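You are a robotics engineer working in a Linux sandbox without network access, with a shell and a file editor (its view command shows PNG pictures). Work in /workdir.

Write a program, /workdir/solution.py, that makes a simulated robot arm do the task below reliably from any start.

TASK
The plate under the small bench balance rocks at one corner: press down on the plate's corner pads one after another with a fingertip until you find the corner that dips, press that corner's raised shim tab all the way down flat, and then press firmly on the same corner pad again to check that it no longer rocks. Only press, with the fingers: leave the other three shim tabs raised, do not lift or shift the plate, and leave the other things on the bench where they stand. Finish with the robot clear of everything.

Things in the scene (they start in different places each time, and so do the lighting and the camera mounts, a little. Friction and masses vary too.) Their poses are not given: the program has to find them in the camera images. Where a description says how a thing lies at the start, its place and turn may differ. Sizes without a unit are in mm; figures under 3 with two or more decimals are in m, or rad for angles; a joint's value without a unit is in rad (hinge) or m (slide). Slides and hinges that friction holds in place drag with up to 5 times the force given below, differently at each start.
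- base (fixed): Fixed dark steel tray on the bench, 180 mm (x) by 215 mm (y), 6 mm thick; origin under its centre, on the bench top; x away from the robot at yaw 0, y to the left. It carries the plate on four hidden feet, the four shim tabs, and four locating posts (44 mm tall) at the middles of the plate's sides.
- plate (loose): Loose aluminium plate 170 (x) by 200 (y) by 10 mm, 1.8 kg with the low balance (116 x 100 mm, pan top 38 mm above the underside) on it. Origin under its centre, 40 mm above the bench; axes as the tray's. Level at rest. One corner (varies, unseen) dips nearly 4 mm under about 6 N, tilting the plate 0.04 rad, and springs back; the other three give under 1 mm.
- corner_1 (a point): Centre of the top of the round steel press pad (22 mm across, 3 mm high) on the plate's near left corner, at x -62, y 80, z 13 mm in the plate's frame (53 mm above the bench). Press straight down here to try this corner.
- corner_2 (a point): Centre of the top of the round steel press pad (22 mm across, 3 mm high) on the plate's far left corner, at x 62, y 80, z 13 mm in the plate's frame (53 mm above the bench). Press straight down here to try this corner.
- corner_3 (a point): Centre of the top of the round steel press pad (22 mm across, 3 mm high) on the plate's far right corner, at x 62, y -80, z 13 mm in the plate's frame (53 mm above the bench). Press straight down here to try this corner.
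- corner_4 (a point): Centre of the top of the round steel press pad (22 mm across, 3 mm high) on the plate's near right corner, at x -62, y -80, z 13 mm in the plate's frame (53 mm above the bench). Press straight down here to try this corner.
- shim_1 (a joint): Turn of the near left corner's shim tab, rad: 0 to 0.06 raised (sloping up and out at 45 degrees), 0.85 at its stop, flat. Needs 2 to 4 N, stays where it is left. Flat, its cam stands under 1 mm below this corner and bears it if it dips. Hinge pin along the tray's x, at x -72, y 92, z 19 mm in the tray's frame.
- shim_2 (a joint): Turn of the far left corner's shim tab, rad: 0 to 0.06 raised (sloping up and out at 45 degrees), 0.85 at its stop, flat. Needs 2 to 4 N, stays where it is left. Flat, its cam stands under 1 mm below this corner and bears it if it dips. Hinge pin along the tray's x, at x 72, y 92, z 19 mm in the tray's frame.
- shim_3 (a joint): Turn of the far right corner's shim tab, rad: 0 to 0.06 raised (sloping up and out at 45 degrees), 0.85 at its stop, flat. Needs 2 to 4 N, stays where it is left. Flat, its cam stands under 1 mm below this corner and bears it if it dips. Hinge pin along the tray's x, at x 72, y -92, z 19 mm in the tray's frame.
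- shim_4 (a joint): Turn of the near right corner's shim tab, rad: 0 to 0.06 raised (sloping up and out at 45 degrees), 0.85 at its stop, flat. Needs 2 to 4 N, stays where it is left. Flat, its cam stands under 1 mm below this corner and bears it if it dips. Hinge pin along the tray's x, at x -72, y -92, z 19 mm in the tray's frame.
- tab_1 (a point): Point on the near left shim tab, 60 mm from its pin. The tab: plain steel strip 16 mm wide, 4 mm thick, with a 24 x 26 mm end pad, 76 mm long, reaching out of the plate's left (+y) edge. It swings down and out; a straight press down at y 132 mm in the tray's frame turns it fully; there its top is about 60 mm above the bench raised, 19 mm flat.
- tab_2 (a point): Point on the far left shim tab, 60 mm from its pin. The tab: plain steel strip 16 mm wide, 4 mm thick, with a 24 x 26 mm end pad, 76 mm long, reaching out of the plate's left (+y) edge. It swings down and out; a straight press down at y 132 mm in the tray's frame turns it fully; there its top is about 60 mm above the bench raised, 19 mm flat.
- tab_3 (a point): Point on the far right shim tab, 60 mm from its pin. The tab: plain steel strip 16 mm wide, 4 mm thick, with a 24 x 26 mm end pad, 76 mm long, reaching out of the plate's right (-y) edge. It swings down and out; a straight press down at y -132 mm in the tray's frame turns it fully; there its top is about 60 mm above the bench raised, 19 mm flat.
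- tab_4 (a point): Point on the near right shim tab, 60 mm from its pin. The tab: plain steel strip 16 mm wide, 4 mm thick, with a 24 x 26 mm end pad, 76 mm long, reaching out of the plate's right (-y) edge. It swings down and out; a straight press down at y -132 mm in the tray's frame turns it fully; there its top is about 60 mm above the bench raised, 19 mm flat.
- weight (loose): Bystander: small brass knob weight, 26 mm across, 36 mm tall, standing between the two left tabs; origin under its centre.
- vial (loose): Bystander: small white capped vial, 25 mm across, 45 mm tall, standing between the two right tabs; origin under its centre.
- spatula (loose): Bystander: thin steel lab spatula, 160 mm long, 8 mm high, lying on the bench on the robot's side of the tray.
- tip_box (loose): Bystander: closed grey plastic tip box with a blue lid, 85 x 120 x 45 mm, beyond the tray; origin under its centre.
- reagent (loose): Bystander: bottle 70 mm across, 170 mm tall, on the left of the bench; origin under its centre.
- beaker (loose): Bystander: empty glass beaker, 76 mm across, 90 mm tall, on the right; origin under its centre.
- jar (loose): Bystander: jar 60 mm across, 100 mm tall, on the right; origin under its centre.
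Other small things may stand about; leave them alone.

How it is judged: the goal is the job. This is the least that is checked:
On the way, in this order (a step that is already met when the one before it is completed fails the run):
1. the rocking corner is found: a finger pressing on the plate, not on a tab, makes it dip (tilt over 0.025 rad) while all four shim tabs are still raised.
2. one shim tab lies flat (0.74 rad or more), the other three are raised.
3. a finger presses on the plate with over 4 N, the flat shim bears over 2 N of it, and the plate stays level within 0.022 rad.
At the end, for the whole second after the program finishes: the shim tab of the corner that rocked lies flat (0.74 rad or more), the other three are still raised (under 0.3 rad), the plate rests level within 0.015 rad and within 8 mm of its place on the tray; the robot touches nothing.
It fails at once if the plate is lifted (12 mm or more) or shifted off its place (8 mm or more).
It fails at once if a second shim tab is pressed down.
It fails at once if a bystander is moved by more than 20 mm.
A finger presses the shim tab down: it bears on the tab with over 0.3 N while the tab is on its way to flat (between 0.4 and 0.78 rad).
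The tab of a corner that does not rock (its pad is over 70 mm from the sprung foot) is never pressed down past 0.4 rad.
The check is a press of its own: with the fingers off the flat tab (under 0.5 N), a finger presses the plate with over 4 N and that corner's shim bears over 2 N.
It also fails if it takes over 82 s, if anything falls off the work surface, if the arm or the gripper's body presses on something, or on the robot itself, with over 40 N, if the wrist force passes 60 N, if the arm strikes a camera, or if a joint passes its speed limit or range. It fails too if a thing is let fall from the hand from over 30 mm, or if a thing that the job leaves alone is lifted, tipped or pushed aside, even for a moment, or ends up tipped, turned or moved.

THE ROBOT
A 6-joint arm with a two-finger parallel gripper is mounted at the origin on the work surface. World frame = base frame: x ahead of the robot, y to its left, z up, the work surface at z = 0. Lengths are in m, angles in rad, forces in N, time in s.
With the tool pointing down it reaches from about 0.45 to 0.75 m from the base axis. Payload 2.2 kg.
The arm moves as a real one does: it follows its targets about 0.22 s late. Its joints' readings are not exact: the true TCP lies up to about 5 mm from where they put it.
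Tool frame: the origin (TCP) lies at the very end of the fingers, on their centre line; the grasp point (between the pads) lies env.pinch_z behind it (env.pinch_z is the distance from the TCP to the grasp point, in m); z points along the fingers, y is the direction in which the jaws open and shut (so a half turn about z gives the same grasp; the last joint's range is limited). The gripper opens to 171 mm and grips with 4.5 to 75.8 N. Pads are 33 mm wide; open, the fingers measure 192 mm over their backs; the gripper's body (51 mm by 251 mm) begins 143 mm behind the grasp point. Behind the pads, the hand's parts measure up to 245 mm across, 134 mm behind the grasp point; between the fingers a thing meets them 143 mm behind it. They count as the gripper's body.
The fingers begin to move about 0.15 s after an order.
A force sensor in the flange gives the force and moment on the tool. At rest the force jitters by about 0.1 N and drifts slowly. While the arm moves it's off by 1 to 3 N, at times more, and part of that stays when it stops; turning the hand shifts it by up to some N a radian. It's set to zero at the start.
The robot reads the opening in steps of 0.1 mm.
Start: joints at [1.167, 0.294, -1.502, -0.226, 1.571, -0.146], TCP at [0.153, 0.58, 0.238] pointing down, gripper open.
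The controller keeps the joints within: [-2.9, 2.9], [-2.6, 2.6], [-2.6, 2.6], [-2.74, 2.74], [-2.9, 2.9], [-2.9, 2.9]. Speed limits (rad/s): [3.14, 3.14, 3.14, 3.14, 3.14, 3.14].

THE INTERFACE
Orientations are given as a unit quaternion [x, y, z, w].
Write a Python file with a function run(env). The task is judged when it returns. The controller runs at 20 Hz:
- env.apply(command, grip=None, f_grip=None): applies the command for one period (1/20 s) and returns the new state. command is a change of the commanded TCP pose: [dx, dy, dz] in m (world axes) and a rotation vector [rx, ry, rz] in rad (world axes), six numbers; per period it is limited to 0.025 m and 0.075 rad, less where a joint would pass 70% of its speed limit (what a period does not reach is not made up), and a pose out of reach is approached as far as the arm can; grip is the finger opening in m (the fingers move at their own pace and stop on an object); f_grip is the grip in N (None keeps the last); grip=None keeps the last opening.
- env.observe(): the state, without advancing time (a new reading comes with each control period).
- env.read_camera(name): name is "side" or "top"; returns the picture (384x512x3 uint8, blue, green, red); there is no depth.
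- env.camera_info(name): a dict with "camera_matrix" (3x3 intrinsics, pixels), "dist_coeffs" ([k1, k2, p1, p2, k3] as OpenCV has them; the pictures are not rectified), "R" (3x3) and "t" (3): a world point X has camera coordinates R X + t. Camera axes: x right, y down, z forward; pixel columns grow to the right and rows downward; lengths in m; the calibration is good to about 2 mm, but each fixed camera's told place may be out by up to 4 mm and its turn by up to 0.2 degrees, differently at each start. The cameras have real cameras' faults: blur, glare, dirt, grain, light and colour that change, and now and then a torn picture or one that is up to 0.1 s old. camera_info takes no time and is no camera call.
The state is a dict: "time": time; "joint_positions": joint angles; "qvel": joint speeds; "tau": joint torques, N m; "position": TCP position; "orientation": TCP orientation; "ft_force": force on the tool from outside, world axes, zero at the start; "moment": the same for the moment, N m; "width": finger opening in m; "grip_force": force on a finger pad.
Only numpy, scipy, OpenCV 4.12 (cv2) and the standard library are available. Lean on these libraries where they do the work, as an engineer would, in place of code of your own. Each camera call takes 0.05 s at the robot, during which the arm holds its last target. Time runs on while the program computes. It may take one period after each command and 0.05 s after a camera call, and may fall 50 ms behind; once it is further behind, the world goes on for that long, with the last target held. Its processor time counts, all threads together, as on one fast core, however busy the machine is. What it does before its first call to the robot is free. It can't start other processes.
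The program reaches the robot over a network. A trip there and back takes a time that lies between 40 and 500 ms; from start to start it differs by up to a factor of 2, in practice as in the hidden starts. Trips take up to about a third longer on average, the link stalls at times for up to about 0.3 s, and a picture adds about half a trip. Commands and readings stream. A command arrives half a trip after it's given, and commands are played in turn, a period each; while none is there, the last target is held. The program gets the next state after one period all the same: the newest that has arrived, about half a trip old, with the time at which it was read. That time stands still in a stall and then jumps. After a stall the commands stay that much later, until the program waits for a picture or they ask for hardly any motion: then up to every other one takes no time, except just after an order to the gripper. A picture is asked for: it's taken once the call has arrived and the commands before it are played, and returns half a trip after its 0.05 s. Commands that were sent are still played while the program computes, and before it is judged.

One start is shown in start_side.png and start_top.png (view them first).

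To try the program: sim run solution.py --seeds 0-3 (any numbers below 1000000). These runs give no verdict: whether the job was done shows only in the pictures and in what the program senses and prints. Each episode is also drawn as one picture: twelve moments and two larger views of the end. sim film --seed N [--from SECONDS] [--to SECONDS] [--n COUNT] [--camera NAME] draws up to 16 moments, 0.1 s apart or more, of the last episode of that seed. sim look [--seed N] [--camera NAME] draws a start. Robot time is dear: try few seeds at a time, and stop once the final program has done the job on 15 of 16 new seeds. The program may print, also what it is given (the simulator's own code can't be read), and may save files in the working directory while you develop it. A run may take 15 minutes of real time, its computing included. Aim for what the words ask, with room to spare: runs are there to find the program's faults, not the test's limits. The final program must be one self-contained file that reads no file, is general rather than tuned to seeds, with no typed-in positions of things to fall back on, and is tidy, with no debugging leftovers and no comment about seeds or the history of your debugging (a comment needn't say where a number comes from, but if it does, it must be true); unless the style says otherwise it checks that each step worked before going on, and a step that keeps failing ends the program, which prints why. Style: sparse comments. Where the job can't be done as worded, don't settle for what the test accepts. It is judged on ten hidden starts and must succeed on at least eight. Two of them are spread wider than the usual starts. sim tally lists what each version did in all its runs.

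View /workdir/start_side.png

View /workdir/start_top.png

```bash
cd /workdir; ls -la; sim --help; sim run --help; sim look --help; sim film --help; nproc; python3 -V
```

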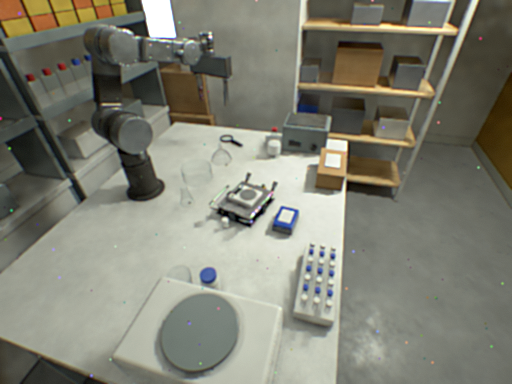

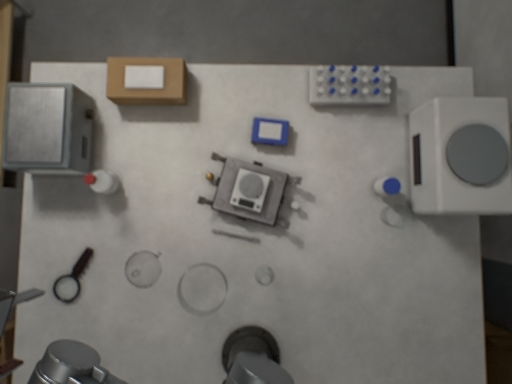

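```text
total 488
drwxr-xr-x  3 agent agent   4096 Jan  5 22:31 .
drwxr-xr-x 23 root  root    4096 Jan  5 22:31 ..
drwxr-xr-x  2 agent agent   4096 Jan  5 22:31 pics
-rw-r--r--  1 agent agent 272200 Jan  1  1970 start_side.png
-rw-r--r--  1 agent agent 209539 Jan  1  1970 start_top.png
usage: sim [-h] {run,look,film,tally} ...

positional arguments:
  {run,look,film,tally}

options:
  -h, --help            show this help message and exit
usage: sim run [-h] [--seeds SEEDS] [--film] program

positional arguments:
  program

options:
  -h, --help     show this help message and exit
  --seeds SEEDS
  --film
usage: sim look [-h] [--seed SEED] [--camera CAMERA]

options:
  -h, --help       show this help message and exit
  --seed SEED
  --camera CAMERA
usage: sim film [-h] [--seed SEED] [--from START] [--to STOP] [--n N]
                [--camera CAMERA]

options:
  -h, --help       show this help message and exit
  --seed SEED
  --from START
  --to STOP
  --n N
  --camera CAMERA
4
Python 3.13.15
```

```bash
cd /workdir; mkdir -p dev data; cat > dev/grab.py <<'E'
import numpy as np, cv2, pickle, time
def run(env):
    d={'info':{n:env.camera_info(n) for n in('top','side')},'top':[],'side':[]}
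    print(env.observe(), env.pinch_z, [a for a in dir(env) if not a.startswith('_')])
    for i in range(5):
        for n in ('top','side'):
            d[n].append(env.read_camera(n))
        print(env.observe()['time'])
    print(d['info'])
    k=int(abs(d['info']['top']['t'][0])*1e6)
    pickle.dump(d,open('/workdir/data/g_%d.pkl'%k,'wb')); print(k)
E
sim run dev/grab.py --seeds 0-2; ls data pics; sim look --seed 5 --camera top; sim tally
```

```text
seed 0: ran (4.23 s)
  peaks (forces smoothed over 0.04 s; joint_speed as a share of its limit): {'wrist_N': 0.09, 'joint_speed': 0.0}
  printed:
    {'time': 0.0, 'joint_positions': array([ 1.16665555,  0.30214339, -1.50239076, -0.22029218,  1.57094121,
           -0.14631314]), 'qvel': array([-0.00097987, -0.00073675, -0.00215312, -0.00197623, -0.00471904,
           -0.00022511]), 'tau': array([-2.82440009e-02, -4.35899818e+01,  3.03914799e+01, -6.28692237e+00,
           -4.09670856e-02,  2.19607948e-03]), 'position': array([0.15201123, 0.57793642, 0.23257885]), 'orientation': array([ 0.79212525,  0.61032155, -0.00590207,  0.00321969]), 'ft_force': array([0., 0., 0.]), 'moment': array([-4.11421788e-05, -5.78883600e-04,  3.50172710e-04]), 'grip_force': 0.0, 'width': 0.171468} 0.0115 ['IKError', 'apply', 'camera_info', 'observe', 'pinch_z', 'read_camera']
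    0.525
    1.0917
    1.6833
    2.25
    2.85
    {'top': {'camera_matrix': array([[394.952,   0.   , 253.036],
           [  0.   , 394.952, 173.66 ],
           [  0.   ,   0.   ,   1.   ]]), 'dist_coeffs': array([0., 0., 0., 0., 0.]), 'R': array([[-0.00592462, -0.99998066,  0.00188952],
           [-0.99550147,  0.00571938, -0.09457327],
           [ 0.09456063, -0.00244133, -0.99551611]]), 't': array([-0.01110906,  0.58428676,  1.25085801])}, 'side': {'camera_matrix': array([[267.42857143,   0.        , 257.1       ],
           [  0.        , 267.42857143, 196.3       ],
           [  0.        ,   0.        ,   1.        ]]), 'dist_coeffs': array([-0.0298,  0.    ,  0.    ,  0.    ,  0.    ]), 'R': array([[ 0.96252263,  0.27105273,  0.00897811],
           [ 0.17768079, -0.60525203, -0.77595072],
           [-0.20488954,  0.74846536, -0.63072964]]), 't': array([-0.55827195, -0.05880323,  1.30753142])}}
    11109
seed 1: ran (4.35 s)
  peaks (forces smoothed over 0.04 s; joint_speed as a share of its limit): {'wrist_N': 0.09, 'joint_speed': 0.0}
  printed:
    {'time': 0.0, 'joint_positions': array([ 1.16666165,  0.30214897, -1.50239926, -0.22029825,  1.57094293,
           -0.14629701]), 'qvel': array([-0.00316816,  0.00080585, -0.00168639, -0.00079092,  0.00137029,
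            0.00253601]), 'tau': array([-2.70569196e-02, -4.35971601e+01,  3.03941892e+01, -6.28610942e+00,
           -3.49179833e-02,  5.10410413e-03]), 'position': array([0.15200648, 0.57793588, 0.23257264]), 'orientation': array([ 0.79212829,  0.61031755, -0.00590595,  0.00322097]), 'ft_force': array([0., 0., 0.]), 'moment': array([0.00670959, 0.0044728 , 0.00252825]), 'grip_force': 0.0, 'width': 0.171468} 0.0115 ['IKError', 'apply', 'camera_info', 'observe', 'pinch_z', 'read_camera']
    0.525
    1.1583
    1.7583
    2.3583
    2.9583
    {'top': {'camera_matrix': array([[394.952,   0.   , 253.036],
           [  0.   , 394.952, 173.66 ],
           [  0.   ,   0.   ,   1.   ]]), 'dist_coeffs': array([0., 0., 0., 0., 0.]), 'R': array([[-2.01672949e-02, -9.99794902e-01, -1.85304112e-03],
           [-9.94467566e-01,  2.02508736e-02, -1.03073580e-01],
           [ 1.03089966e-01, -2.35925997e-04, -9.94672008e-01]]), 't': array([0.00991352, 0.58221448, 1.26991237])}, 'side': {'camera_matrix': array([[267.42857143,   0.        , 257.1       ],
           [  0.        , 267.42857143, 196.3       ],
           [  0.        ,   0.        ,   1.        ]]), 'dist_coeffs': array([-0.0298,  0.    ,  0.    ,  0.    ,  0.    ]), 'R': array([[ 0.96813392,  0.24953448, -0.02119578],
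           [ 0.14389334, -0.62354329, -0.76843248],
           [-0.20496689,  0.74089562, -0.63957975]]), 't': array([-0.560612  , -0.03289202,  1.30619916])}}
    9913
seed 2: ran (4.02 s)
  peaks (forces smoothed over 0.04 s; joint_speed as a share of its limit): {'wrist_N': 0.09, 'joint_speed': 0.0}
  printed:
    {'time': 0.0, 'joint_positions': array([ 1.16666985,  0.30214918, -1.50239534, -0.22029275,  1.5709363 ,
           -0.14629212]), 'qvel': array([-0.00356278, -0.00116988,  0.00302817,  0.00048252, -0.00016303,
           -0.00255195]), 'tau': array([-2.82243357e-02, -4.36019854e+01,  3.03912660e+01, -6.28703150e+00,
           -4.04703732e-02, -3.93675955e-03]), 'position': array([0.15200357, 0.57793606, 0.23257327]), 'orientation': array([ 0.79212726,  0.61031888, -0.00590509,  0.00322433]), 'ft_force': array([0., 0., 0.]), 'moment': array([-0.000103  ,  0.00097476,  0.00073506]), 'grip_force': 0.0, 'width': 0.171468} 0.0115 ['IKError', 'apply', 'camera_info', 'observe', 'pinch_z', 'read_camera']
    0.4833
    1.0
    1.55
    2.0917
    2.65
    {'top': {'camera_matrix': array([[394.952,   0.   , 253.036],
           [  0.   , 394.952, 173.66 ],
           [  0.   ,   0.   ,   1.   ]]), 'dist_coeffs': array([0., 0., 0., 0., 0.]), 'R': array([[ 0.01489268, -0.9995843 ,  0.02468675],
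           [-0.99502734, -0.01724751, -0.09809744],
           [ 0.09848244, -0.02310306, -0.99487057]]), 't': array([-0.02323527,  0.58606045,  1.27472447])}, 'side': {'camera_matrix': array([[267.42857143,   0.        , 257.1       ],
           [  0.        , 267.42857143, 196.3       ],
           [  0.        ,   0.        ,   1.        ]]), 'dist_coeffs': array([-0.0298,  0.    ,  0.    ,  0.    ,  0.    ]), 'R': array([[ 0.96401613,  0.26562297,  0.0108326 ],
           [ 0.18383205, -0.63663222, -0.74893604],
           [-0.19203823,  0.7239778 , -0.66255375]]), 't': array([-0.56599602, -0.0735834 ,  1.31105076])}}
    23235
3 run
data:
g_11109.pkl
g_23235.pkl
g_9913.pkl

pics:
picture: /workdir/pics/look_1.png
version 1, dev/grab.py: 3 runs, on seeds 0-2; peak wrist force 0 N, highest fall 0 mm, largest shift of a thing to be left alone 0 mm
The program as it stands hasn't run.
```

```bash
cd /workdir; cat > dev/v.py <<'E'
import pickle,glob,cv2,numpy as np
rows=[]
for f in sorted(glob.glob('data/g_*.pkl')):
    d=pickle.load(open(f,'rb'))
    r=[]
    for n in('top','side'):
        c=d['info'][n]; p=c['camera_matrix']@(c['R']@[.55,0,.04]+c['t']);p=(p[:2]/p[2]).astype(int)
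        print(-c['R'].T@c['t'])
        im=np.mean(d[n],0).astype(np.uint8)
        r.append(cv2.resize(im[p[1]-65:p[1]+65,p[0]-80:p[0]+80],None,fx=5,fy=5,interpolation=cv2.INTER_CUBIC))
    rows.append(np.hstack(r))
cv2.imwrite('pics/z.png',np.vstack(rows))
E
python3 dev/v.py
```

View /workdir/pics/z.png

View /workdir/pics/look_1.png

```text
[ 0.46331059 -0.01139684  1.3005282 ]
[ 0.81569711 -0.86291162  0.78408263]
[0.45795423 0.0163325  1.32625049]
[ 0.81092815 -0.84567566  0.81966354]
[ 0.44827812 -0.00157926  1.32317559]
[ 0.81520801 -0.84837481  0.79826063]
```

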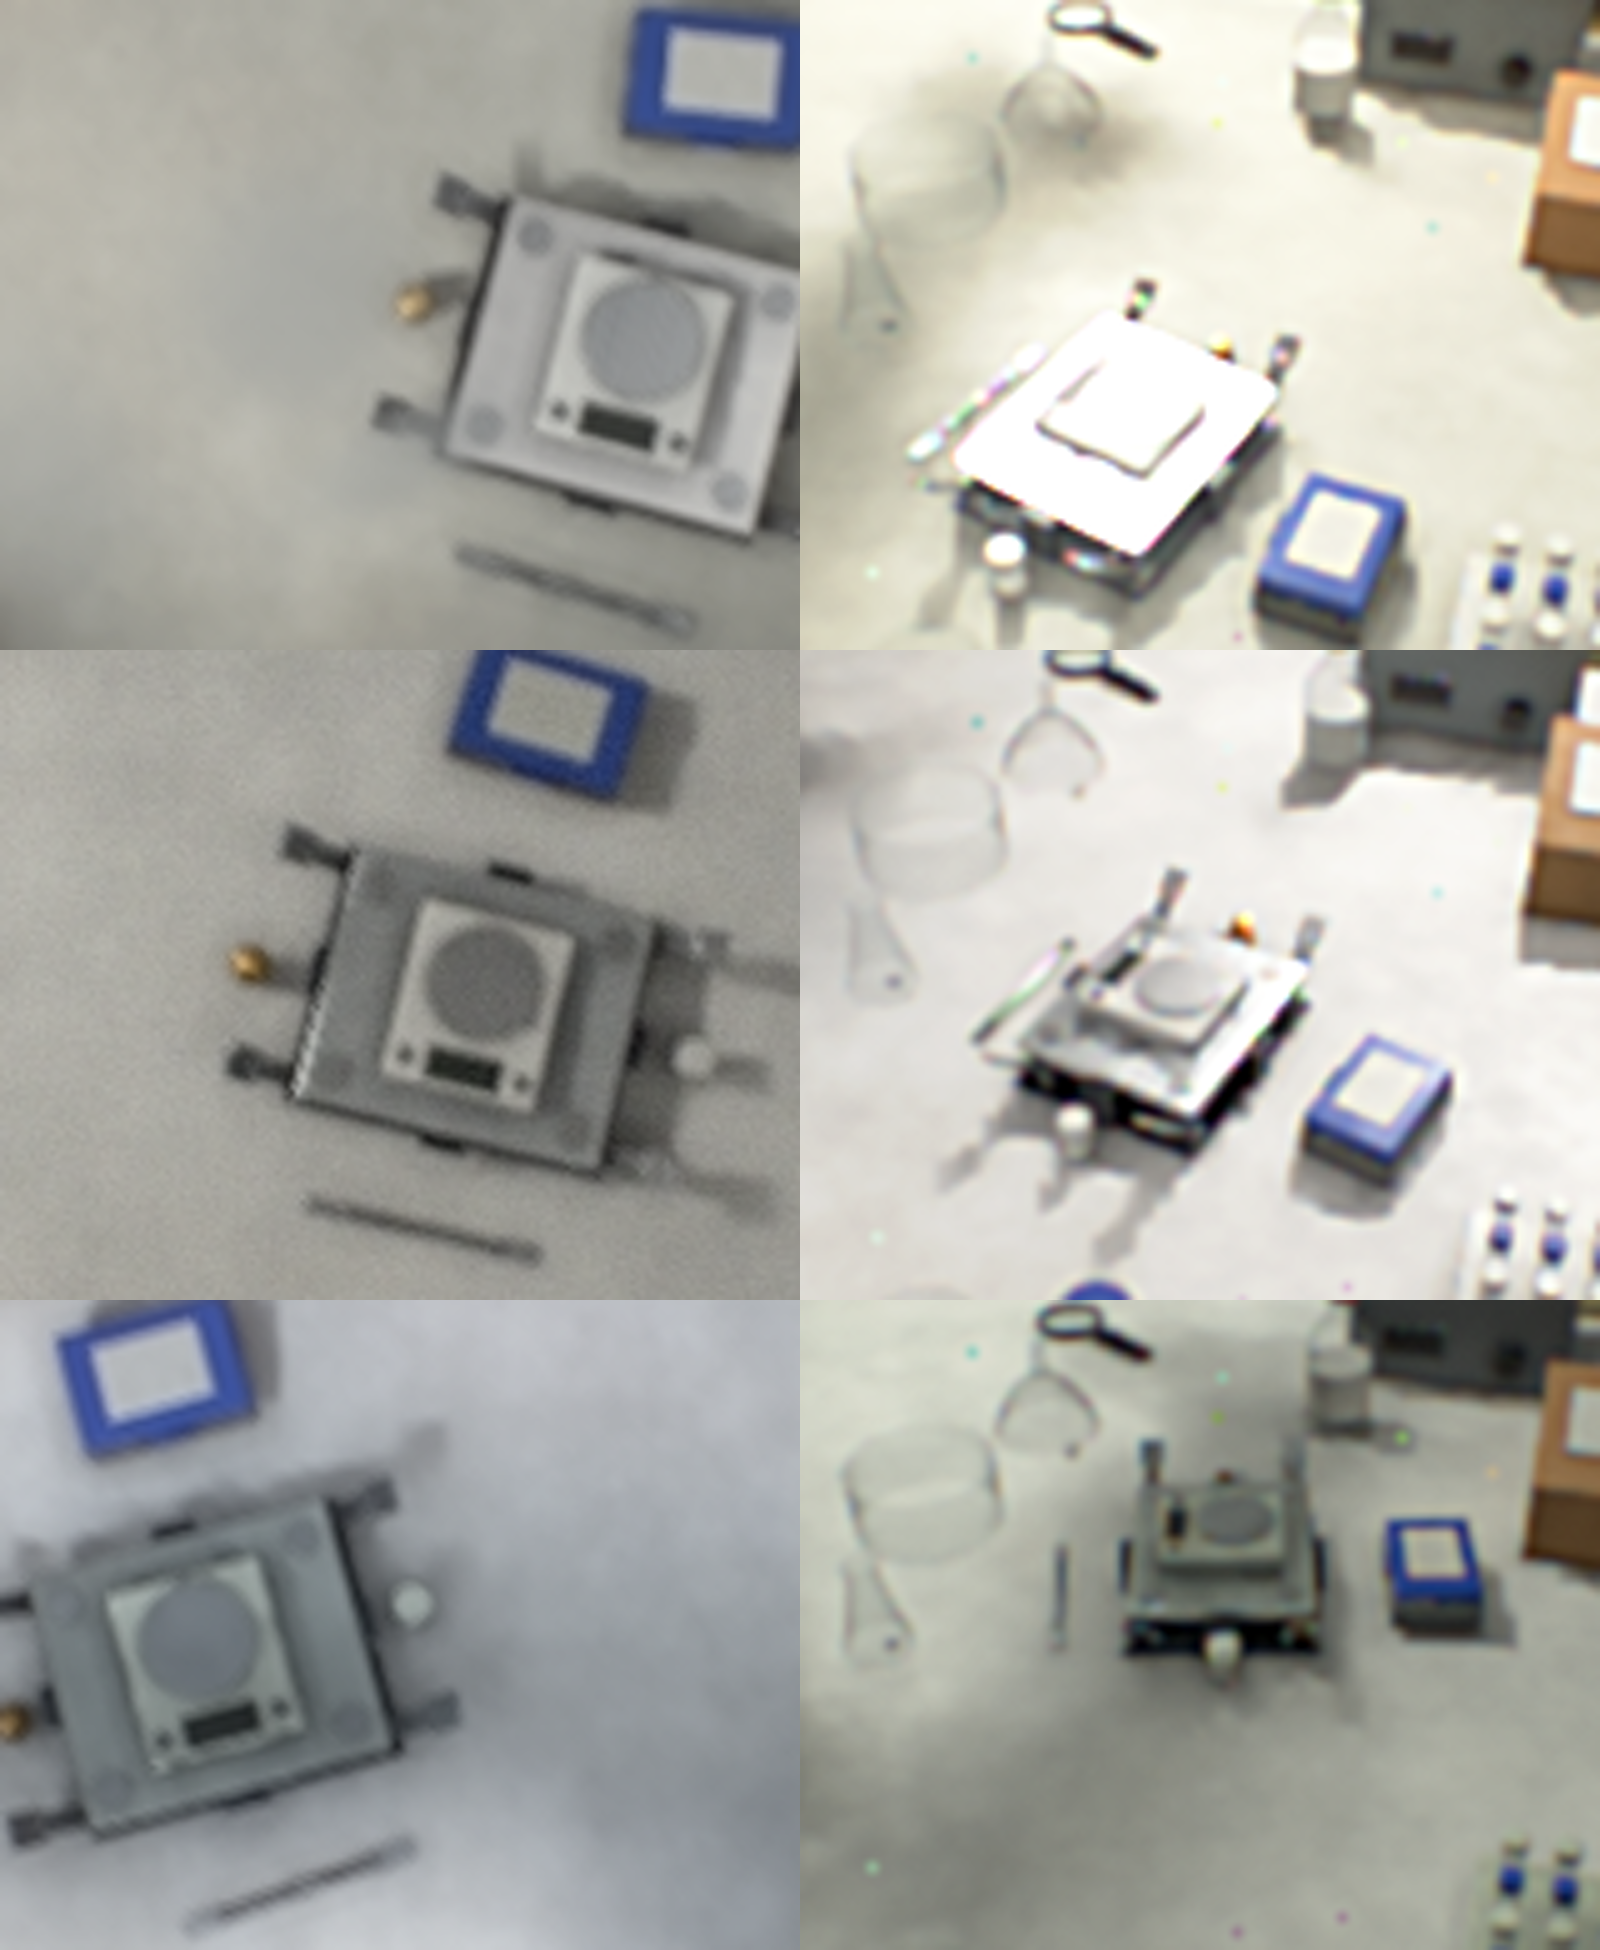

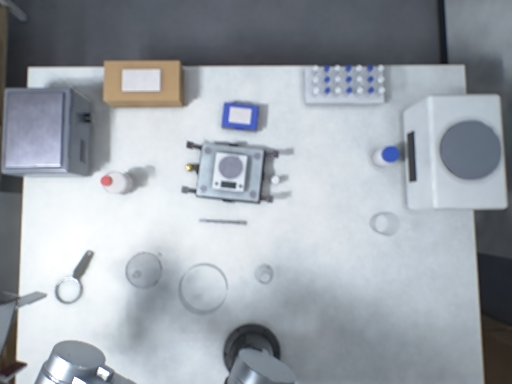

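```bash
cd /workdir; cat > dev/r.py <<'E'
import pickle,glob,cv2,numpy as np
def back(c,uv,z):
    o=-c['R'].T@c['t'];d=c['R'].T@np.linalg.inv(c['camera_matrix'])@[*uv,1];return o+d*(z-o[2])/d[2]
pads={'11109':[(485,427),(535,236),(777,301),(729,491)],'23235':[(335,1071-650),(381,885-650),(620,939-650),(573,1126-650)],'9913':[(113,1790-1300),(66,1603-1300),(302,1535-1300),(351,1722-1300)]}
L=np.array([[-62,80],[62,80],[62,-80],[-62,-80]])/1e3
out=[]
for k,pp in pads.items():
    d=pickle.load(open(f'data/g_{k}.pkl','rb'));c=d['info']['top']
    p=c['camera_matrix']@(c['R']@[.55,0,.04]+c['t']);p=(p[:2]/p[2]).astype(int)
    W=np.array([back(c,(np.array(q)+.5)/5-.5+p-[80,65],.053)[:2] for q in pp])
    m=W.mean(0);z=((W-m)@[1,1j]*np.conj(L@[1,1j])).sum()/(L**2).sum();a=np.angle(z);print(k,m,a,abs(z))
    im=np.mean(d['top'],0).astype(np.float32);r=[]
    for h in(.05,.074):
        g=np.arange(160,-160,-.5)/1e3;X,Y=np.meshgrid(g,g,indexing='ij')
        P=np.stack([m[0]+X*np.cos(a)-Y*np.sin(a),m[1]+X*np.sin(a)+Y*np.cos(a),X*0+h],-1)
        u=(P@c['R'].T+c['t'])@c['camera_matrix'].T;u=(u[...,:2]/u[...,2:]).astype(np.float32)
        o=cv2.remap(im,u,None,cv2.INTER_CUBIC);o=np.clip(o*240/o.max(),0,255).astype(np.uint8)
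        for i in range(0,640,40):
            for j in range(0,640,40): o[i:i+2,j:j+2]=(0,0,255)
        r.append(o[80:560])
    out.append(np.hstack(r))
cv2.imwrite('pics/z.png',np.vstack(out))
E
python3 dev/r.py; mkdir -p looks; time (for s in $(seq 100 129); do f=$(sim look --seed $s --camera top | awk '{print $2}'); cp $f looks/t$s.png; done); ls looks | wc -l
```

View /workdir/pics/z.png

```text
11109 [ 0.52838166 -0.14327104] -0.26630073082564104 0.9966175619958566
23235 [ 0.53296496 -0.04643527] -0.21729457421394371 0.9934155289186731
9913 [0.52965583 0.12738256] 0.2527551359612111 0.9959954124595748
30

real	1m31.207s
user	0m0.799s
sys	0m0.182s
```

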